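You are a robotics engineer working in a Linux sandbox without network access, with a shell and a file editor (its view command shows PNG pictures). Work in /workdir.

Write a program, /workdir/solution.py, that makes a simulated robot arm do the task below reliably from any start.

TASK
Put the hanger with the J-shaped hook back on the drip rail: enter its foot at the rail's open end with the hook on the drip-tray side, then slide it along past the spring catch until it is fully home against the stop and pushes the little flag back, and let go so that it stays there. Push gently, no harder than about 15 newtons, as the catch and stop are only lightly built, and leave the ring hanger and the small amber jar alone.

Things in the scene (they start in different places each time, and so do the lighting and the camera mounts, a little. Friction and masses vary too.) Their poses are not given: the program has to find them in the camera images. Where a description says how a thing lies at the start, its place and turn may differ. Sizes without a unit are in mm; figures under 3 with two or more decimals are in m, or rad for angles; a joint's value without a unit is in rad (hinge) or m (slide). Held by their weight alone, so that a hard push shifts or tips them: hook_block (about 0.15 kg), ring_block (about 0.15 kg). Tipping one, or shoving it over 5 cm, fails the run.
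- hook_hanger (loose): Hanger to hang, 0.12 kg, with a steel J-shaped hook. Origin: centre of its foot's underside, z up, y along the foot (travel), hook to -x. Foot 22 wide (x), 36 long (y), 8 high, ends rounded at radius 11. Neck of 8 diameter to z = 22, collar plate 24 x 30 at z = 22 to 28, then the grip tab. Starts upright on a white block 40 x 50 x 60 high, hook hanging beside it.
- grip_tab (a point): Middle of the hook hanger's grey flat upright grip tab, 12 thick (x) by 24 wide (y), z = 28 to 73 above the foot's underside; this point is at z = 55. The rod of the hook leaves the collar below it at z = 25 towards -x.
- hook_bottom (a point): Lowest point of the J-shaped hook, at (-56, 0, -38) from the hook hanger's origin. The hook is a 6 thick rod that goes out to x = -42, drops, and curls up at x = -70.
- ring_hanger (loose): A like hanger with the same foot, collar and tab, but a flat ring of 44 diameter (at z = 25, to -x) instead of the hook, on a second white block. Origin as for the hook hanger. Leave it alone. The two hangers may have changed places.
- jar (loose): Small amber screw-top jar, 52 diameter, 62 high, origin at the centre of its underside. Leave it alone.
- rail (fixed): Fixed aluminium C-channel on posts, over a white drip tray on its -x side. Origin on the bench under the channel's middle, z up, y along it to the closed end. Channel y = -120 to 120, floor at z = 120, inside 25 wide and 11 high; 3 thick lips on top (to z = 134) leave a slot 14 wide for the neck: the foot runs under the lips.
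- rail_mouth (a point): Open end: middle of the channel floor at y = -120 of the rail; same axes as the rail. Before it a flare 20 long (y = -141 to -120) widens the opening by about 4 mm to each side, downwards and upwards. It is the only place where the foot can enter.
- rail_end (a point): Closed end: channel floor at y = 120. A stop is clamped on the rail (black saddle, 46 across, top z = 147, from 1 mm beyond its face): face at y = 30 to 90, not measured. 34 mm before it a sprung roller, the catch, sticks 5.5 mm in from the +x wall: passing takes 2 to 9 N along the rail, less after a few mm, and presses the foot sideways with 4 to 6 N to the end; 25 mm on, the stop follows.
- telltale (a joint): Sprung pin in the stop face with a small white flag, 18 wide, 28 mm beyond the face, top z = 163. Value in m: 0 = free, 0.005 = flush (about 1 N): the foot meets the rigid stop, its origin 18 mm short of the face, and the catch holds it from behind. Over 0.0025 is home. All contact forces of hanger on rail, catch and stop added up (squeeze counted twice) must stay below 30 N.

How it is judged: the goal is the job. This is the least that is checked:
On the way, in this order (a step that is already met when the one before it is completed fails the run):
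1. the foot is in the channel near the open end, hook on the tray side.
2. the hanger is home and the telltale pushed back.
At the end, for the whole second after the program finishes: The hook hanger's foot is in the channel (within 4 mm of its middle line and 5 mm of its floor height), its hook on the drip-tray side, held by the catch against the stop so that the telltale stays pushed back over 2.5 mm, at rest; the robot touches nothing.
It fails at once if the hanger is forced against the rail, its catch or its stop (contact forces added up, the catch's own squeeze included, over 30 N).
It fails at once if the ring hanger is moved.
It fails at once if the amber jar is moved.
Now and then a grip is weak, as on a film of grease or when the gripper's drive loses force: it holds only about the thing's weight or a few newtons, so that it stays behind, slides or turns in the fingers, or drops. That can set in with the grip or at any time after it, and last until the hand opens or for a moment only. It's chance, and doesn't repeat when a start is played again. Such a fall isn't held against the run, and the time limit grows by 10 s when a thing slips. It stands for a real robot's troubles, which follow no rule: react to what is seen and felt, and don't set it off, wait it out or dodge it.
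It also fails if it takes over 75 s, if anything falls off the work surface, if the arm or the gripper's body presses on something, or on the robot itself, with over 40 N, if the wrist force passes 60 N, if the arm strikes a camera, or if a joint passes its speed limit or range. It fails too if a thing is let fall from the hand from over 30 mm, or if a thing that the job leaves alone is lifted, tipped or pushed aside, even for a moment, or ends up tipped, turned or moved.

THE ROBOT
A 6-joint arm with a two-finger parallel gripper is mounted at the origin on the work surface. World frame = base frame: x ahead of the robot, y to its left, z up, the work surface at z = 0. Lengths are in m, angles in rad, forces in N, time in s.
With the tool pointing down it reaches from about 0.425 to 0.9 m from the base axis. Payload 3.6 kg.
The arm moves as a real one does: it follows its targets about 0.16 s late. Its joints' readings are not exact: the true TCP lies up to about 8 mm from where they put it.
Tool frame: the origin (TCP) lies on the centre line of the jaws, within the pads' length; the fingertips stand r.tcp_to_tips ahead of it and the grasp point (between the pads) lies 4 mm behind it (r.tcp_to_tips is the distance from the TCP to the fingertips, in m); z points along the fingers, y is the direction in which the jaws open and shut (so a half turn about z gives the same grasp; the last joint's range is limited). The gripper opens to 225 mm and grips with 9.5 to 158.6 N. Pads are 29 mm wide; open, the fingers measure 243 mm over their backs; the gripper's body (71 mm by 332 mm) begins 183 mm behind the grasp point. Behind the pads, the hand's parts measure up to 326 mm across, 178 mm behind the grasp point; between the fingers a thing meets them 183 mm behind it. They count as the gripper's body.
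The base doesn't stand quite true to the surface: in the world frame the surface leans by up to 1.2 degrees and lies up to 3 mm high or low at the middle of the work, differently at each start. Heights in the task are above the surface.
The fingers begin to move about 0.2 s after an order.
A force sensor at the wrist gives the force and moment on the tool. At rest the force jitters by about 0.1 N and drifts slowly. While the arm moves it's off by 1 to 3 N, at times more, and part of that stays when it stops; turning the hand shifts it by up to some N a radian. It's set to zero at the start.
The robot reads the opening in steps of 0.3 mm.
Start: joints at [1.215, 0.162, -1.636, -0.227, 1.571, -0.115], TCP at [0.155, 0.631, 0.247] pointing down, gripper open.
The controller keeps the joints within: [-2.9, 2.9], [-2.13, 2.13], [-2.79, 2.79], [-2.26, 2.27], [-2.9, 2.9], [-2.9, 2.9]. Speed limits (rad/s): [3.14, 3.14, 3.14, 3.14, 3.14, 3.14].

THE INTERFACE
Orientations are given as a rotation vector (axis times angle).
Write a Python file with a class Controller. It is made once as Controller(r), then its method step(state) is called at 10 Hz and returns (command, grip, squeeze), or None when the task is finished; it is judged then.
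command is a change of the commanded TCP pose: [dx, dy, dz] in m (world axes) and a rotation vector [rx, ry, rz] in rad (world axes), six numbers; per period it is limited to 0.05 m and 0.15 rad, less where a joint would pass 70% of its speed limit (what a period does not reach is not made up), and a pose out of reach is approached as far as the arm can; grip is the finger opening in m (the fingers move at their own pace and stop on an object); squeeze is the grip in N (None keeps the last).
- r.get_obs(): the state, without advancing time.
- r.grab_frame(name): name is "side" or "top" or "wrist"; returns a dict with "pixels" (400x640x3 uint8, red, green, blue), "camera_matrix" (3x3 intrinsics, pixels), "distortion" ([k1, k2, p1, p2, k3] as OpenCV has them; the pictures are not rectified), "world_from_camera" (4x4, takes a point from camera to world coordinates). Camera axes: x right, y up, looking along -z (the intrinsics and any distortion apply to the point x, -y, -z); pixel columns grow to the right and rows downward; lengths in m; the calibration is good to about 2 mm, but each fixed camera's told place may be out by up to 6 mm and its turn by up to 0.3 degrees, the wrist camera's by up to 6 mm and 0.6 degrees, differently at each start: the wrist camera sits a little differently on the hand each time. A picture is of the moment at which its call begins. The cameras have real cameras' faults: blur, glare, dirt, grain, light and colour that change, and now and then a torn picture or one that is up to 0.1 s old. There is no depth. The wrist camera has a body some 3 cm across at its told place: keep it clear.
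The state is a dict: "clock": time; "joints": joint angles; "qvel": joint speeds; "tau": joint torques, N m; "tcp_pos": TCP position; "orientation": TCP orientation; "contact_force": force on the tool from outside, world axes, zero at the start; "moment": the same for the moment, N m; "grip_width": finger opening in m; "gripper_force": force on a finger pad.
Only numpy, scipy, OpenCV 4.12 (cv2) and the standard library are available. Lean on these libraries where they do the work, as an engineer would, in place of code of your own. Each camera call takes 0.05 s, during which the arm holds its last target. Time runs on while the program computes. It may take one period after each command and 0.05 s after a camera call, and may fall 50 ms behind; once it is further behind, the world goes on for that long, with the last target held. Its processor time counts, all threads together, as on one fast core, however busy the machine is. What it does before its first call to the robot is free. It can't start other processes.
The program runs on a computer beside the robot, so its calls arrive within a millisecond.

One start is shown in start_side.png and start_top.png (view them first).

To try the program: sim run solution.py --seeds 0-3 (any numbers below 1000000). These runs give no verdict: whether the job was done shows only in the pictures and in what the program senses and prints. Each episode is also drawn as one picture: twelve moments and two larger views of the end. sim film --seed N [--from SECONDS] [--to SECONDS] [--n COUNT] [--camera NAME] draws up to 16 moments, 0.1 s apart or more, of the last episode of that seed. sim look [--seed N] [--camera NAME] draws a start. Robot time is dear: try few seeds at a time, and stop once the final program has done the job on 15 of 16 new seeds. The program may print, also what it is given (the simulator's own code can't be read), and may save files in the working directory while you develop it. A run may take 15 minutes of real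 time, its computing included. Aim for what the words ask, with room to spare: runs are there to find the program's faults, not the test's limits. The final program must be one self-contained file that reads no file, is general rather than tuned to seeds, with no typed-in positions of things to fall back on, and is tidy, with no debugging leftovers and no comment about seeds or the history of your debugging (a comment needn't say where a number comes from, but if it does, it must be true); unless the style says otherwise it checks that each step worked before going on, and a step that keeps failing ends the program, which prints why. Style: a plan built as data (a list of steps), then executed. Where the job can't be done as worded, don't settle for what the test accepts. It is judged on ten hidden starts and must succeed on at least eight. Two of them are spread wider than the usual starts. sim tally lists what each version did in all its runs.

View /workdir/start_side.png

View /workdir/start_top.png

```bash
cd /workdir; ls -la; sim --help; nproc; python3 -c "import cv2,scipy,numpy;print(cv2.__version__,scipy.__version__,numpy.__version__)"; pip list 2>/dev/null
```

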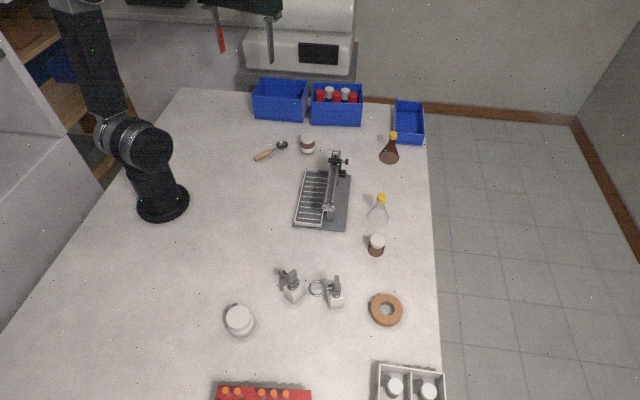

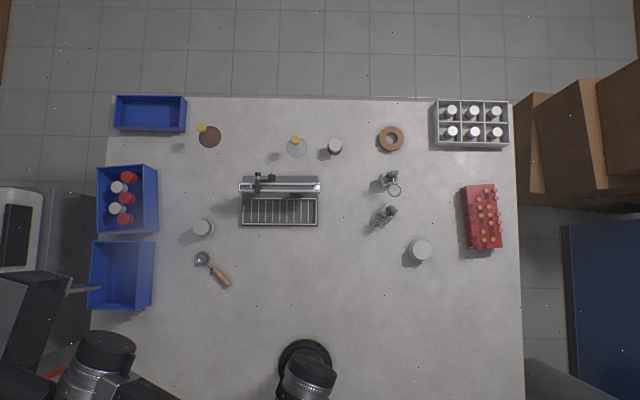

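```text
total 724
drwxr-xr-x  3 agent agent   4096 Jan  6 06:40 .
drwxr-xr-x 23 root  root    4096 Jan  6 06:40 ..
drwxr-xr-x  2 agent agent   4096 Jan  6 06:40 pics
-rw-r--r--  1 agent agent 421139 Jan  1  1970 start_side.png
-rw-r--r--  1 agent agent 307184 Jan  1  1970 start_top.png
usage: sim [-h] {run,look,film,tally} ...

positional arguments:
  {run,look,film,tally}

options:
  -h, --help            show this help message and exit
4
4.12.0 1.16.1 2.3.5
```

```bash
cd /workdir; sim run --help; sim look --help; sim film --help; ls pics; sim look --seed 1; sim look --seed 2 --camera wrist
```

```text
usage: sim run [-h] [--seeds SEEDS] [--film] program

positional arguments:
  program

options:
  -h, --help     show this help message and exit
  --seeds SEEDS
  --film
usage: sim look [-h] [--seed SEED] [--camera CAMERA]

options:
  -h, --help       show this help message and exit
  --seed SEED
  --camera CAMERA
usage: sim film [-h] [--seed SEED] [--from START] [--to STOP] [--n N]
                [--camera CAMERA]

options:
  -h, --help       show this help message and exit
  --seed SEED
  --from START
  --to STOP
  --n N
  --camera CAMERA
picture: /workdir/pics/look_1.png
picture: /workdir/pics/look_2.png
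```

View /workdir/pics/look_1.png

View /workdir/pics/look_2.png

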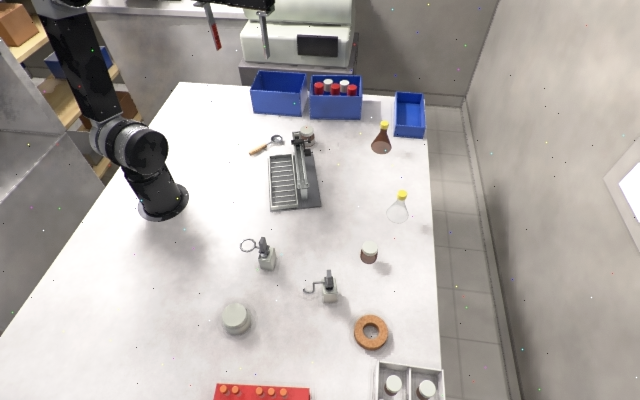

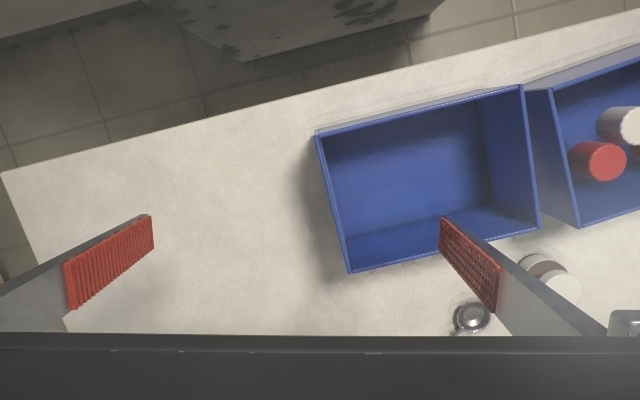

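```bash
cd /workdir; mkdir -p dev data; cat > dev/probe0.py <<'E'
import numpy as np, pickle, time
from scipy.spatial.transform import Rotation as R
np.set_printoptions(precision=4,suppress=True)
class Controller:
    def __init__(s,r):
        s.r=r
        o=r.get_obs(); print(o, r.tcp_to_tips, [a for a in dir(r) if not a.startswith('_')])
        T=np.eye(4);T[:3,:3]=R.from_rotvec(o['orientation']).as_matrix();T[:3,3]=o['tcp_pos'];print(T)
        for n in ('side','top','wrist'):
            f=r.grab_frame(n); print(n,{k:v for k,v in f.items() if k!='pixels'})
        print(np.linalg.inv(T)@f['world_from_camera'])
    def step(s,st): return None
E
sim run dev/probe0.py --seeds 0-1
for s in 3 4 5 6 7 8 9 10 11 12 13 14; do sim look --seed $s --camera top >/dev/null; done
python3 -c "
import cv2,numpy as np
ims=[cv2.imread(f'pics/look_{s}.png')[80:320,130:510] for s in range(3,15)]
print(cv2.imread('pics/look_3.png').shape)
cv2.imwrite('pics/m.png',cv2.resize(np.vstack([np.hstack(ims[i:i+3]) for i in range(0,12,3)]),None,fx=1.6,fy=1.6,interpolation=cv2.INTER_CUBIC))"
```

View /workdir/pics/m.png

```text
seed 0: ran (1.45 s)
  peaks (forces smoothed over 0.04 s; joint_speed as a share of its limit): {'wrist_N': 0.29, 'joint_speed': 0.0}
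  printed:
    {'clock': 0.0, 'joints': array([ 1.2147,  0.1618, -1.6363, -0.2264,  1.5708, -0.1153]), 'qvel': array([ 0.0011, -0.0005, -0.0017, -0.0008, -0.0015,  0.0001]), 'tau': array([ -0.0872, -60.275 ,  45.9081, -11.101 ,  -0.0639,   0.0236]), 'tcp_pos': array([0.1549, 0.631 , 0.246 ]), 'orientation': array([ 2.4718,  1.9383, -0.0012]), 'contact_force': array([0., 0., 0.]), 'moment': array([-0.0001, -0.001 ,  0.0006]), 'gripper_force': 0.0, 'grip_width': 0.22479600000000002} 0.008 ['Unreachable', 'get_obs', 'grab_frame', 'tcp_to_tips']
    [[ 0.2385  0.9712 -0.0003  0.1549]
     [ 0.9712 -0.2385 -0.0008  0.631 ]
     [-0.0009 -0.0001 -1.      0.246 ]
     [ 0.      0.      0.      1.    ]]
    side {'camera_matrix': array([[360.275 ,   0.    , 318.4167],
           [  0.    , 359.8333, 201.2833],
           [  0.    ,   0.    ,   1.    ]]), 'distortion': array([-0.0535,  0.0622,  0.    ,  0.0009, -0.0204]), 'world_from_camera': array([[ 0.9851, -0.1345,  0.1071,  0.6926],
           [ 0.1718,  0.746 , -0.6434, -0.7505],
           [ 0.0066,  0.6522,  0.758 ,  0.9584],
           [ 0.    ,  0.    ,  0.    ,  1.    ]])}
    top {'camera_matrix': array([[391.31,   0.  , 316.67],
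           [  0.  , 390.74, 197.13],
           [  0.  ,   0.  ,   1.  ]]), 'distortion': array([-0.0538,  0.0624,  0.0001,  0.0006, -0.0206]), 'world_from_camera': array([[-0.0073,  0.9896, -0.1436,  0.3853],
           [-0.9999, -0.0086, -0.0085, -0.033 ],
           [-0.0097,  0.1435,  0.9896,  1.3757],
           [ 0.    ,  0.    ,  0.    ,  1.    ]])}
    wrist {'camera_matrix': array([[392.45,   0.  , 322.52],
           [  0.  , 391.91, 198.12],
           [  0.  ,   0.  ,   1.  ]]), 'distortion': array([-0.0554,  0.0626, -0.0004,  0.0016, -0.0214]), 'world_from_camera': array([[ 0.9715,  0.2316,  0.0502,  0.1995],
           [-0.237 ,  0.9499,  0.2037,  0.7104],
           [-0.0005, -0.2098,  0.9777,  0.5319],
           [ 0.    ,  0.    ,  0.    ,  1.    ]])}
    [[ 0.0015  0.9779  0.2089  0.0875]
     [ 1.     -0.0016  0.      0.0244]
     [ 0.0004  0.2089 -0.9779 -0.2859]
     [ 0.      0.      0.      1.    ]]
seed 1: ran (1.45 s)
  peaks (forces smoothed over 0.04 s; joint_speed as a share of its limit): {'wrist_N': 0.27, 'joint_speed': 0.0}
  printed:
    {'clock': 0.0, 'joints': array([ 1.2147,  0.1618, -1.6363, -0.2264,  1.5708, -0.1153]), 'qvel': array([-0.0005,  0.0005, -0.0015,  0.0005,  0.0021,  0.0013]), 'tau': array([ -0.8256, -50.6962,  40.918 , -11.1675,  -0.0498,   0.0547]), 'tcp_pos': array([0.1549, 0.631 , 0.246 ]), 'orientation': array([ 2.4718,  1.9383, -0.0013]), 'contact_force': array([0., 0., 0.]), 'moment': array([0.0121, 0.0081, 0.0046]), 'gripper_force': 0.0, 'grip_width': 0.22479600000000002} 0.008 ['Unreachable', 'get_obs', 'grab_frame', 'tcp_to_tips']
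    [[ 0.2385  0.9711 -0.0003  0.1549]
     [ 0.9711 -0.2385 -0.0009  0.631 ]
     [-0.0009 -0.0001 -1.      0.246 ]
     [ 0.      0.      0.      1.    ]]
    side {'camera_matrix': array([[360.275 ,   0.    , 318.4167],
           [  0.    , 359.8333, 201.2833],
           [  0.    ,   0.    ,   1.    ]]), 'distortion': array([-0.0535,  0.0622,  0.    ,  0.0009, -0.0204]), 'world_from_camera': array([[ 0.9888, -0.0894,  0.1194,  0.708 ],
           [ 0.1449,  0.7664, -0.6258, -0.7244],
           [-0.0355,  0.6361,  0.7708,  0.9767],
           [ 0.    ,  0.    ,  0.    ,  1.    ]])}
    top {'camera_matrix': array([[391.31,   0.  , 316.67],
           [  0.  , 390.74, 197.13],
           [  0.  ,   0.  ,   1.  ]]), 'distortion': array([-0.0538,  0.0624,  0.0001,  0.0006, -0.0206]), 'world_from_camera': array([[-0.02  ,  0.9906, -0.1352,  0.3904],
           [-0.9998, -0.0202, -0.0001, -0.0056],
           [-0.0028,  0.1352,  0.9908,  1.3971],
           [ 0.    ,  0.    ,  0.    ,  1.    ]])}
    wrist {'camera_matrix': array([[392.45,   0.  , 322.52],
           [  0.  , 391.91, 198.12],
           [  0.  ,   0.  ,   1.  ]]), 'distortion': array([-0.0554,  0.0626, -0.0004,  0.0016, -0.0214]), 'world_from_camera': array([[ 0.9715,  0.2316,  0.0502,  0.1995],
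           [-0.237 ,  0.9499,  0.2037,  0.7104],
           [-0.0005, -0.2098,  0.9777,  0.5319],
           [ 0.    ,  0.    ,  0.    ,  1.    ]])}
    [[ 0.0016  0.9779  0.2089  0.0875]
     [ 1.     -0.0016  0.      0.0244]
     [ 0.0004  0.2089 -0.9779 -0.2859]
     [ 0.      0.      0.      1.    ]]
2 run
(400, 640, 3)
```

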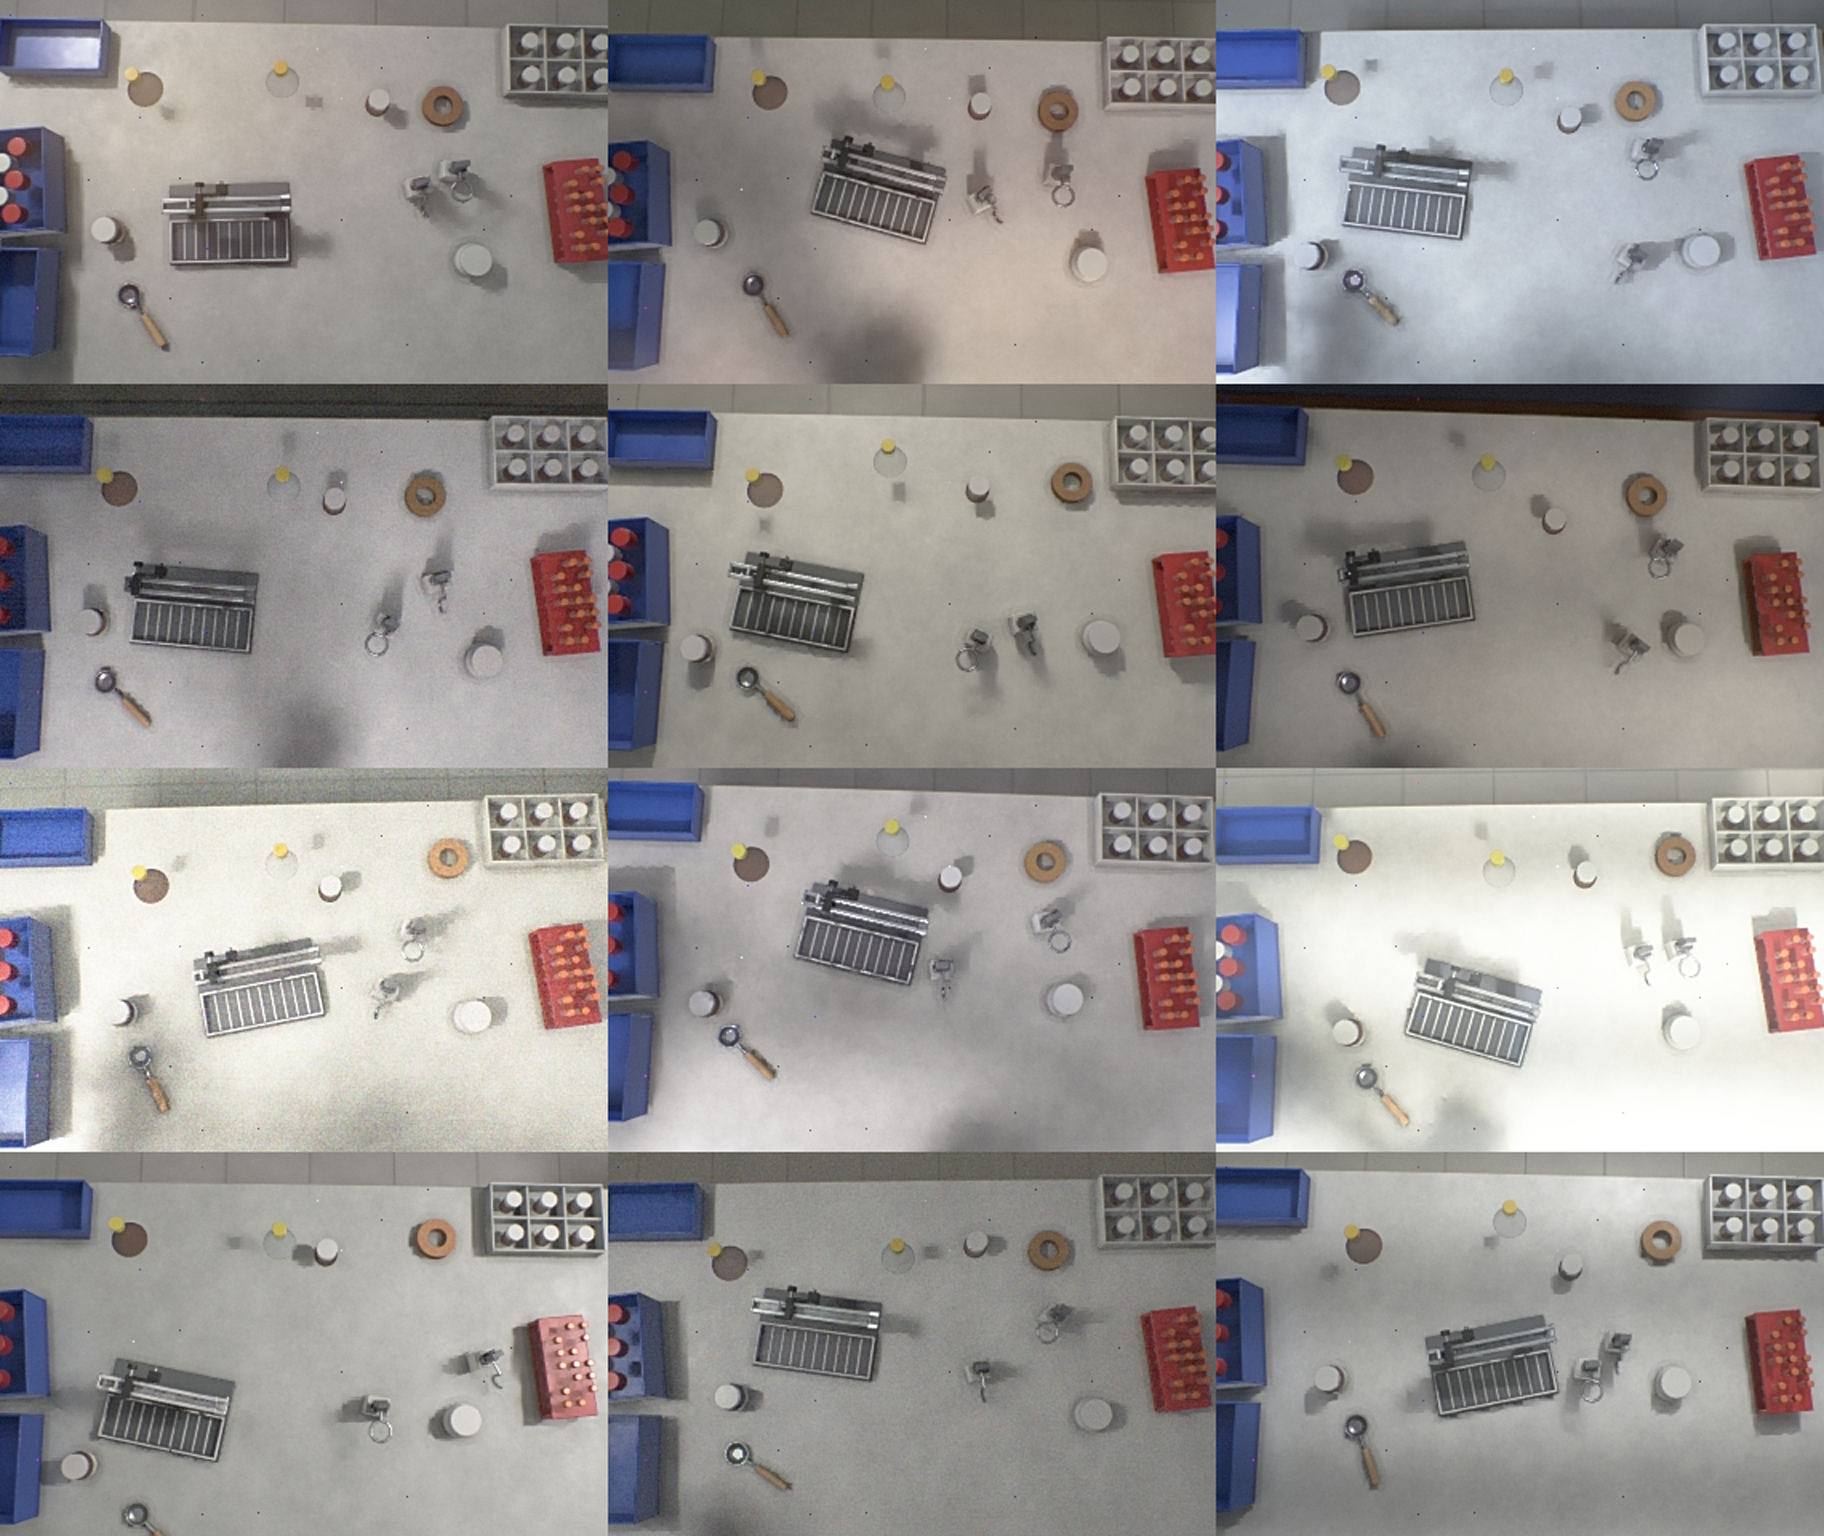

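```bash
cd /workdir; cat > dev/probe1.py <<'E'
import numpy as np, pickle, time, cv2
from scipy.spatial.transform import Rotation as R
np.set_printoptions(precision=4,suppress=True)
def down(yaw,tilt=0):
    return R.from_euler('z',yaw)*R.from_euler('x',np.pi)*R.from_euler('y',tilt)
def back(f,uv,z):
    n=cv2.undistortPoints(np.array([[uv]],float),f['camera_matrix'],f['distortion'])[0,0]
    T=f['world_from_camera'];d=T[:3,:3]@[n[0],-n[1],-1];return T[:3,3]+d*(z-T[2,3])/d[2]
class Controller:
    def __init__(s,r):
        s.r=r;s.o=r.get_obs();s.p=s.o['tcp_pos'].copy();s.R=R.from_rotvec(s.o['orientation']);s.g=0.2;s.gen=s.run();s.fr=[];s.log=[]
    def step(s,st):
        s.o=st;s.log.append((dict(st),s.p.copy(),s.R.as_rotvec()));return next(s.gen,None)
    def move(s,p,Rt,v=0.35,w=1.0):
        p0=s.p.copy();R0=s.R;rv=(Rt*R0.inv()).as_rotvec()
        n=int(max(3,np.ceil(15*max(np.linalg.norm(p-p0)/v,np.linalg.norm(rv)/w))))
        for i in range(1,n+1):
            u=i/n;u=u*u*(3-2*u);pn=p0+u*(p-p0);Rn=R.from_rotvec(u*rv)*R0
            c=np.r_[pn-s.p,(Rn*s.R.inv()).as_rotvec()];s.p=pn;s.R=Rn
            yield c,s.g,30
        for i in range(7): yield np.zeros(6),s.g,30
        print(s.o['clock'],s.o['tcp_pos']-s.p,(R.from_rotvec(s.o['orientation'])*s.R.inv()).as_rotvec(),s.o['joints'],s.o['contact_force'])
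    def snap(s,n='wrist'):
        o=s.r.get_obs();f=s.r.grab_frame(n);f['obs']=o;f['name']=n;s.fr.append(f);return f
    def run(s):
        top=s.snap('top');s.snap('side');s.snap()
        rail=back(top,(280,187),.134);h=back(top,(390,211),.133);print(rail,h)
        yield from s.move(s.p+[0,0,.08],s.R)
        s.g=.06
        Y=np.pi/2
        for p,y,t in [(rail+[0,-.02,.12],Y,0),(rail+[0,-.08,.06],Y,0),(rail+[0,-.16,.055],Y,0),(rail+[0,-.12,.07],Y,.5),(rail+[0,-.12,.07],Y,-.5),(rail+[0,-.05,.07],0,0),
                      (h+[0,0,.12],Y,0),(h+[0,0,.03],Y,0),(h+[0,0,.03],Y,-.5),(h+[0,0,.03],Y,.5),(h+[0,0,.03],0,0)]:
            yield from s.move(np.array(p),down(y,t));s.snap()
        yield from s.move(s.p+[0,0,.05],down(Y))
        for g in (.03,.012,0):
            s.g=g
            for i in range(10): yield np.zeros(6),s.g,30
            s.snap()
        pickle.dump((s.fr,s.log),open('data/p1.pkl','wb'))
E
sim run dev/probe1.py --seeds 0
python3 -c "
import cv2,numpy as np,pickle
fr,log=pickle.load(open('data/p1.pkl','rb'))
ims=[f['pixels'][...,::-1] for f in fr[2:]]
cv2.imwrite('pics/m.png',np.vstack([np.hstack(ims[i:i+3]) for i in range(0,15,3)]))"
```

View /workdir/pics/m.png

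```text
seed 0: ran (33.45 s)
  peaks (forces smoothed over 0.04 s; joint_speed as a share of its limit): {'wrist_N': 5.97, 'joint_speed': 0.42}
  printed:
    [0.5995 0.0956 0.134 ] [ 0.5188 -0.256   0.133 ]
    1.25 [0.0001 0.0002 0.0002] [ 0.0006 -0.0002  0.    ] [ 1.2147  0.141  -1.4267  0.0034  1.5708 -0.1153] [-0.0163  0.0677  0.078 ]
    5.05 [0.0001 0.0003 0.0005] [ 0.0009 -0.0001  0.0001] [ 0.0013  0.0521 -1.7365 -0.2179  1.5717 -1.5695] [-0.5423  0.1248  0.3163]
    6.2 [0.0004 0.0007 0.0008] [ 0.0017 -0.0008  0.0002] [-0.0989  0.0851 -1.8829 -0.3978  1.5726 -1.6699] [-0.1766  0.2386  0.2914]
    7.35 [-0.0005  0.0009 -0.0003] [0.0021 0.001  0.0004] [-0.2311  0.0973 -1.8868 -0.4119  1.5726 -1.8023] [-0.1894  0.4953  0.4088]
    8.9 [0.0001 0.0003 0.0005] [ 0.0007 -0.0003  0.0001] [-0.4497  0.1612 -1.7356 -0.0927  2.0179 -2.074 ] [-0.3854  0.0251  0.5048]
    11.15 [0.0001 0.0002 0.0005] [ 0.0012 -0.0002  0.0001] [ 0.1361  0.1505 -1.8667 -0.3728  1.077  -1.4162] [-0.2639 -0.0043 -0.3216]
    14.4 [0.0001 0.0002 0.0005] [-0.0002 -0.0009 -0.0001] [-0.0482  0.0792 -1.8594 -0.3687  1.5706 -0.0481] [ 0.7681 -0.7078  0.1536]
    17.55 [0.0001 0.0003 0.0005] [ 0.0009 -0.0002 -0.0002] [-0.5882 -0.0076 -1.8007 -0.222   1.5716 -2.1588] [-0.1237  0.0941  0.1017]
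    18.7 [0.0002 0.0002 0.0008] [ 0.0008 -0.0004 -0.    ] [-0.5882  0.0704 -1.9984 -0.4979  1.5716 -2.1589] [-0.0757  0.0361  0.2522]
    20.25 [0.0001 0.0003 0.0005] [ 0.0013 -0.      0.0003] [-0.2851  0.0939 -2.2758 -0.9512  1.094  -1.8933] [-0.2599  0.0754 -0.1375]
    22.6 [0.0001 0.0003 0.0005] [ 0.0008  0.0001 -0.0002] [-0.8116  0.2907 -1.5921  0.0659  1.9076 -2.4472] [-0.277   0.2922  0.684 ]
    25.85 [0.0002 0.0004 0.0005] [ 0.     -0.0012  0.0002] [-0.5879  0.0699 -2.001  -0.5011  1.5715 -0.5881] [ 0.6774 -0.7767  0.3968]
    29.0 [0.0001 0.0003 0.0005] [0.0007 0.0001 0.0002] [-0.5879  0.0195 -1.8942 -0.3424  1.5713 -2.1589] [0.0372 0.2408 0.2633]
seed 0 drawn, picture: /workdir/pics/film_3_0.png
1 run
```

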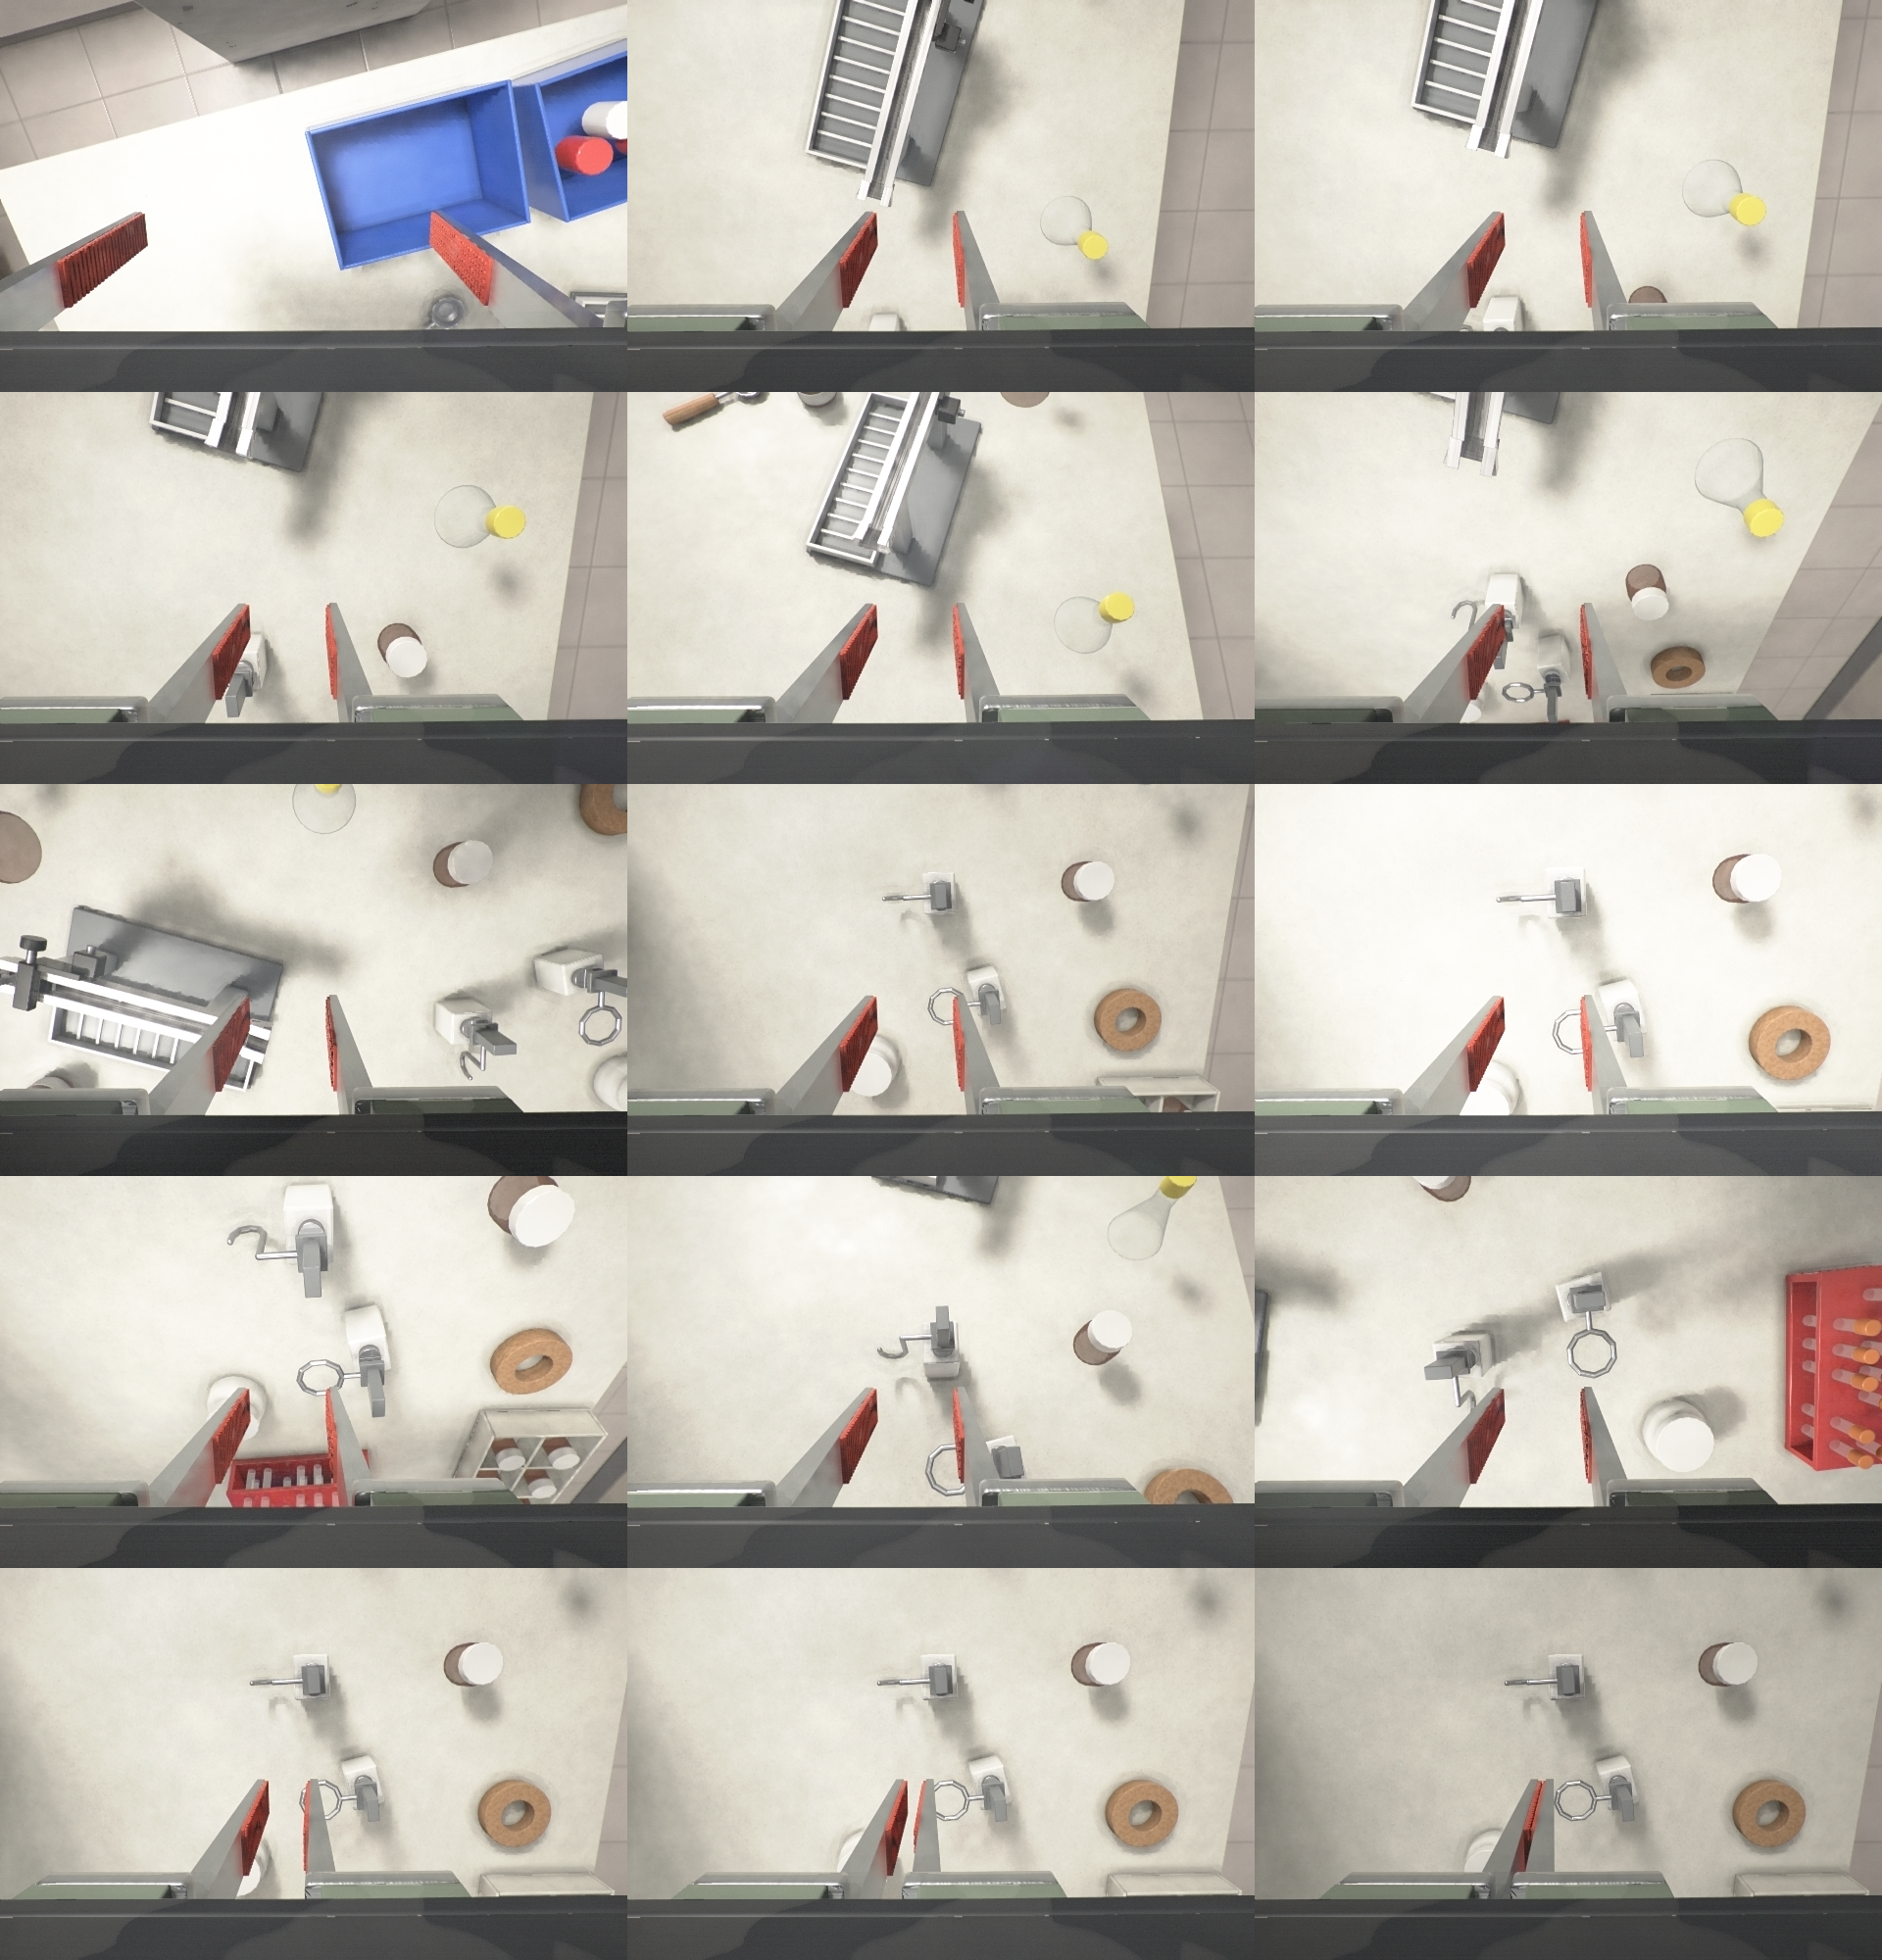

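```bash
cd /workdir; python3 -c "
import cv2,numpy as np,pickle
fr,log=pickle.load(open('data/p1.pkl','rb'))
def c(i,x,y,w=160,h=160,k=4): return cv2.resize(fr[i]['pixels'][y:y+h,x:x+w,::-1],None,fx=k,fy=k,interpolation=cv2.INTER_CUBIC)
rows=[[c(3,170,60),c(3,220,0),c(4,150,20)],[c(6,170,50),c(7,150,0),c(8,0,110)],[c(11,210,0),c(12,220,100),c(10,220,40)]]
cv2.imwrite('pics/m.png',np.vstack([np.hstack(r) for r in rows]))
rows=[[c(2,30,190),c(2,400,190),c(3,200,190)],[c(15,200,190),c(13,150,70),c(13,270,70)]]
cv2.imwrite('pics/m2.png',np.vstack([np.hstack(r) for r in rows]))
"
```

View /workdir/pics/m.png

View /workdir/pics/m2.png

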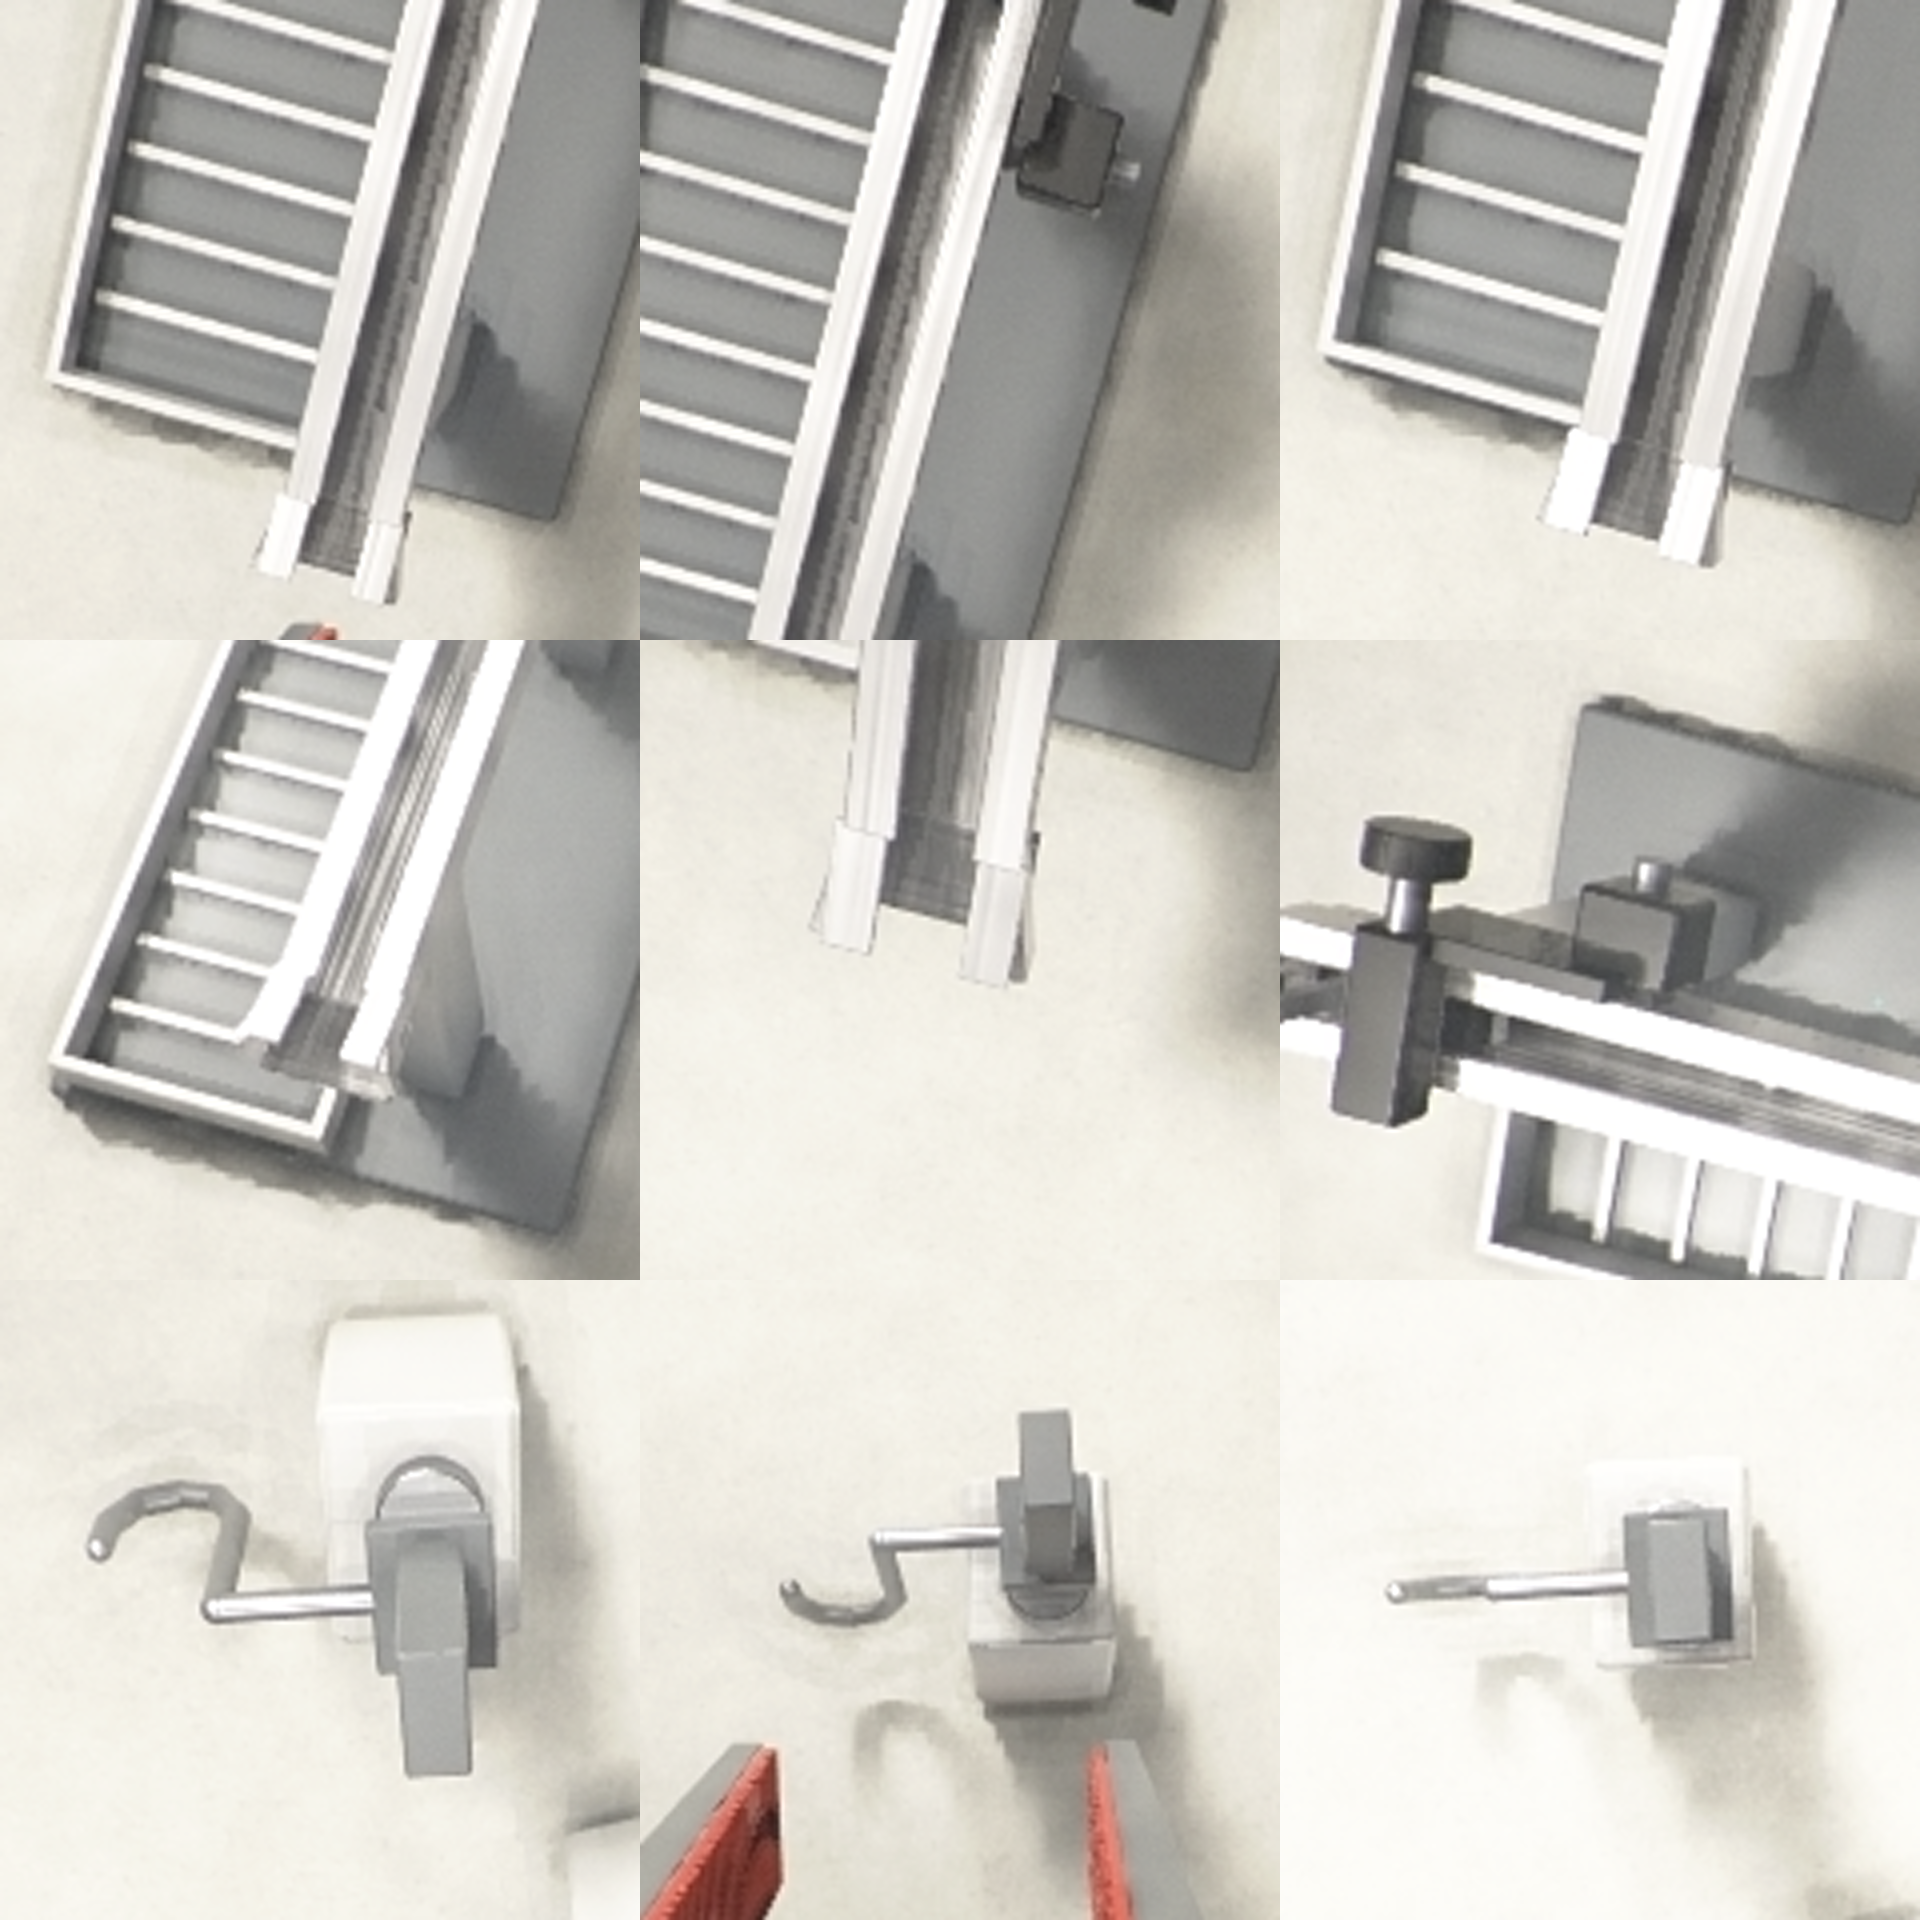

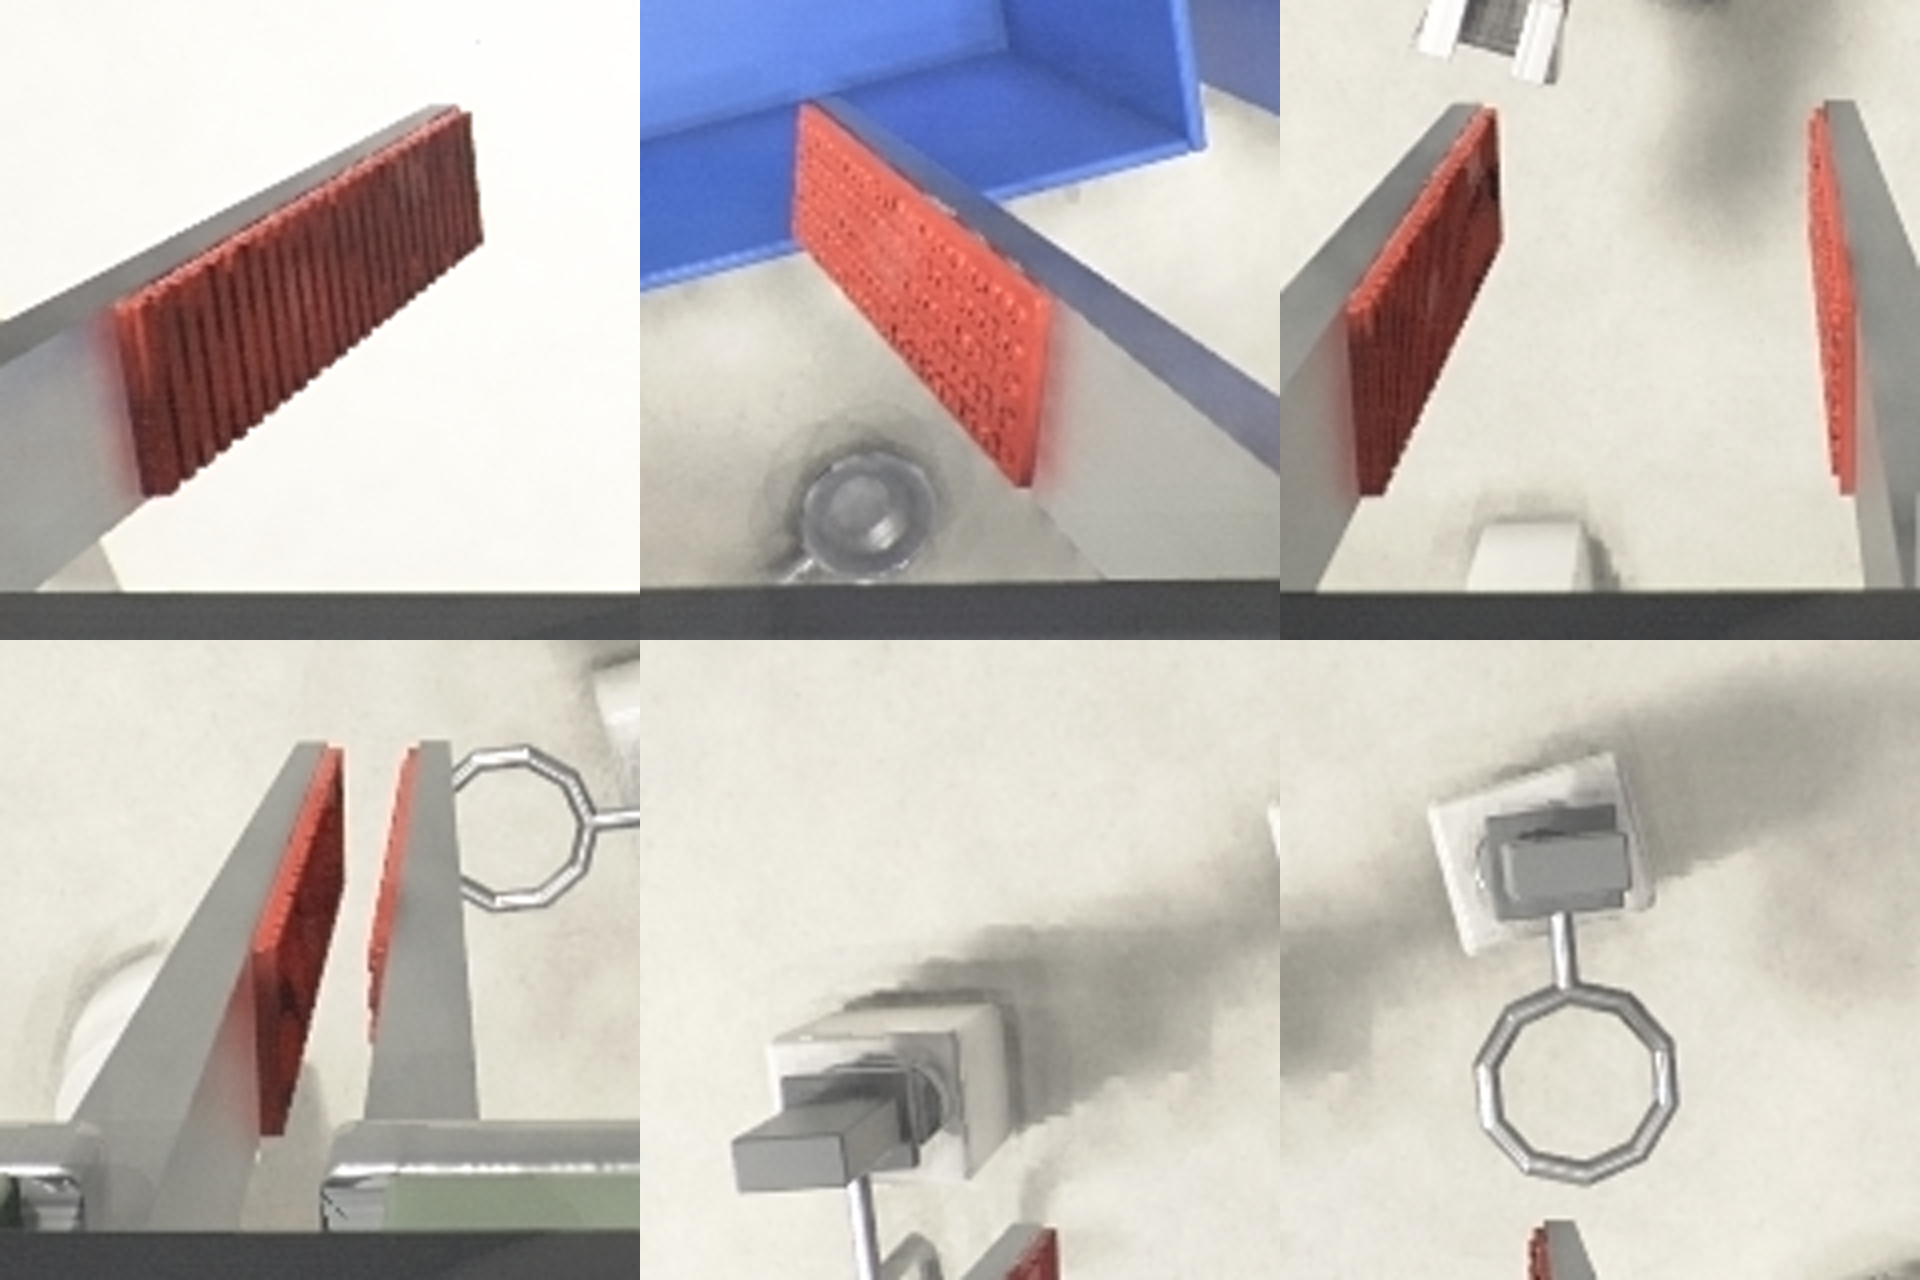

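```bash
cd /workdir; cat > dev/tri.py <<'E'
import cv2,numpy as np,pickle
from scipy.spatial.transform import Rotation as R
np.set_printoptions(precision=1,suppress=True)
fr,log=pickle.load(open('data/p1.pkl','rb'))
off={3:(170,60,0,0),4:(150,20,1280,0),6:(170,50,0,640),7:(150,0,640,640),8:(0,110,1280,640),11:(210,0,0,1280),12:(220,100,640,1280),10:(220,40,1280,1280),33:(220,0,640,0)}
def ray(i,u,v,o=None):
    x,y,a,b=o or off[i];f=fr[i%30];uv=((u-a+.5)/4-.5+x,(v-b+.5)/4-.5+y)
    n=cv2.undistortPoints(np.array([[uv]],float),f['camera_matrix'],f['distortion'])[0,0]
    T=f['world_from_camera'];d=T[:3,:3]@[n[0],-n[1],-1];return T[:3,3],d/np.linalg.norm(d)
def tri(*obs):
    A=0;b=0
    for o in obs:
        c,d=ray(*o);M=np.eye(3)-np.outer(d,d);A=A+M;b=b+M@c
    return np.linalg.solve(A,b)
def onz(o,z):
    c,d=ray(*o);return c+d*(z-c[2])/d[2]
P=dict(plate=tri((3,553,518),(6,565,1228),(4,1910,522),(7,1250,770)),rim=tri((3,50,380),(6,50,1058),(4,1322,352)),
 lipL=tri((3,290,578),(6,278,1040),(4,1587,533),(7,872,950)),lipR=tri((3,355,597),(6,342,1057),(4,1660,555),(7,962,975)),
 rib0=tri((3,98,297),(6,112,1004),(4,1378,257)),rib1=tri((3,113,222),(6,138,940),(4,1397,170)),rib2=tri((3,130,148),(6,165,877),(4,1414,80)))
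P['plate2']=onz((8,1583,703),P['plate'][2]);P['rim2']=onz((8,1480,1245),P['rim'][2]);P['rim3']=onz((6,325,1140),P['rim'][2])
zt=P['lipL'][2]+.009
for k,o in dict(s1=(8,1355,930),s2=(8,1420,945),s3=(8,1392,1125),s4=(8,1333,1110)).items():P[k]=onz(o,zt)
ey=P['plate2']-P['plate']+P['rim2']-P['rim'];ey/=np.linalg.norm(ey);ex=np.cross(ey,[0,0,1]);M=np.c_[ex,ey,[0,0,1]]
o=(P['lipL']+P['lipR'])/2-M@[0,-.141,.138];print(o*1000,np.degrees(np.arctan2(ex[1],ex[0])))
for k,p in P.items():print(k,(p-o)@M*1000)
H=dict(top=tri((11,437,1715),(12,1046,1458),(10,1678,1580)),elbow=tri((11,213,1608),(12,878,1538),(10,1490,1588)),tip=tri((11,97,1548),(12,790,1587),(10,1395,1592)),bot=tri((11,180,1494),(12,845,1615)))
print(H['top']*1000)
for k,p in H.items():print(k,(p-H['top'])*1000+[0,0,73])
# pads
f=fr[2];T=np.eye(4);T[:3,:3]=R.from_rotvec(f['obs']['orientation']).as_matrix();T[:3,3]=f['obs']['tcp_pos'];Ti=np.linalg.inv(T)
for o,ys,pts in [((30,190,0,0),-.1124,[(470,113),(484,240),(172,494),(138,308)]),((400,190,640,0),.1124,[(800,108),(793,235),(1015,487),(1040,300)])]:
  for p in pts:
    c,d=ray(2,*p,o);c=Ti[:3,:3]@c+Ti[:3,3];d=Ti[:3,:3]@d;print((c+d*(ys-c[1])/d[1])*1000)
print([f['obs']['grip_width'] for f in fr])
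E
python3 dev/tri.py
```

```text
[584.9 205.5   3.5] -14.869101896784029
plate [  56.6 -132.8    7.9]
rim [-114.1 -126.4   30.2]
lipL [  -8.5 -140.8  137.7]
lipR [   8.5 -141.2  138.3]
rib0 [-108.8  -97.8   14.9]
rib1 [-108.8  -72.7   13.9]
rib2 [-108.   -47.9   14.7]
plate2 [ 57.1 137.1   7.9]
rim2 [-114.6  133.7   30.2]
rim3 [ -18.3 -130.    30.2]
s1 [ 19.6  96.8 146.7]
s2 [ 19.9  82.3 146.7]
s3 [-24.1  84.1 146.7]
s4 [-24.   97.6 146.7]
[ 541.  -168.5  132. ]
top [ 0.  0. 73.]
elbow [-43.1  -1.4  27.3]
tip [-71.   -2.6  -5.6]
bot [-58.1  -1.3 -33.2]
[   9.  -112.4    6.8]
[ -17.4 -112.4    7.4]
[ -18.4 -112.4  -92.8]
[   9.1 -112.4  -94. ]
[ 12.6 112.4  -1.3]
[-12.2 112.4  -2.3]
[ -11.3  112.4 -102.3]
[  14.8  112.4 -103.7]
[0.22479600000000002, 0.22479600000000002, 0.22479600000000002, 0.06006, 0.06006, 0.06006, 0.06006, 0.06006, 0.06006, 0.06006, 0.06006, 0.06006, 0.06006, 0.06006, 0.03003, 0.012012, 0.000572]
```

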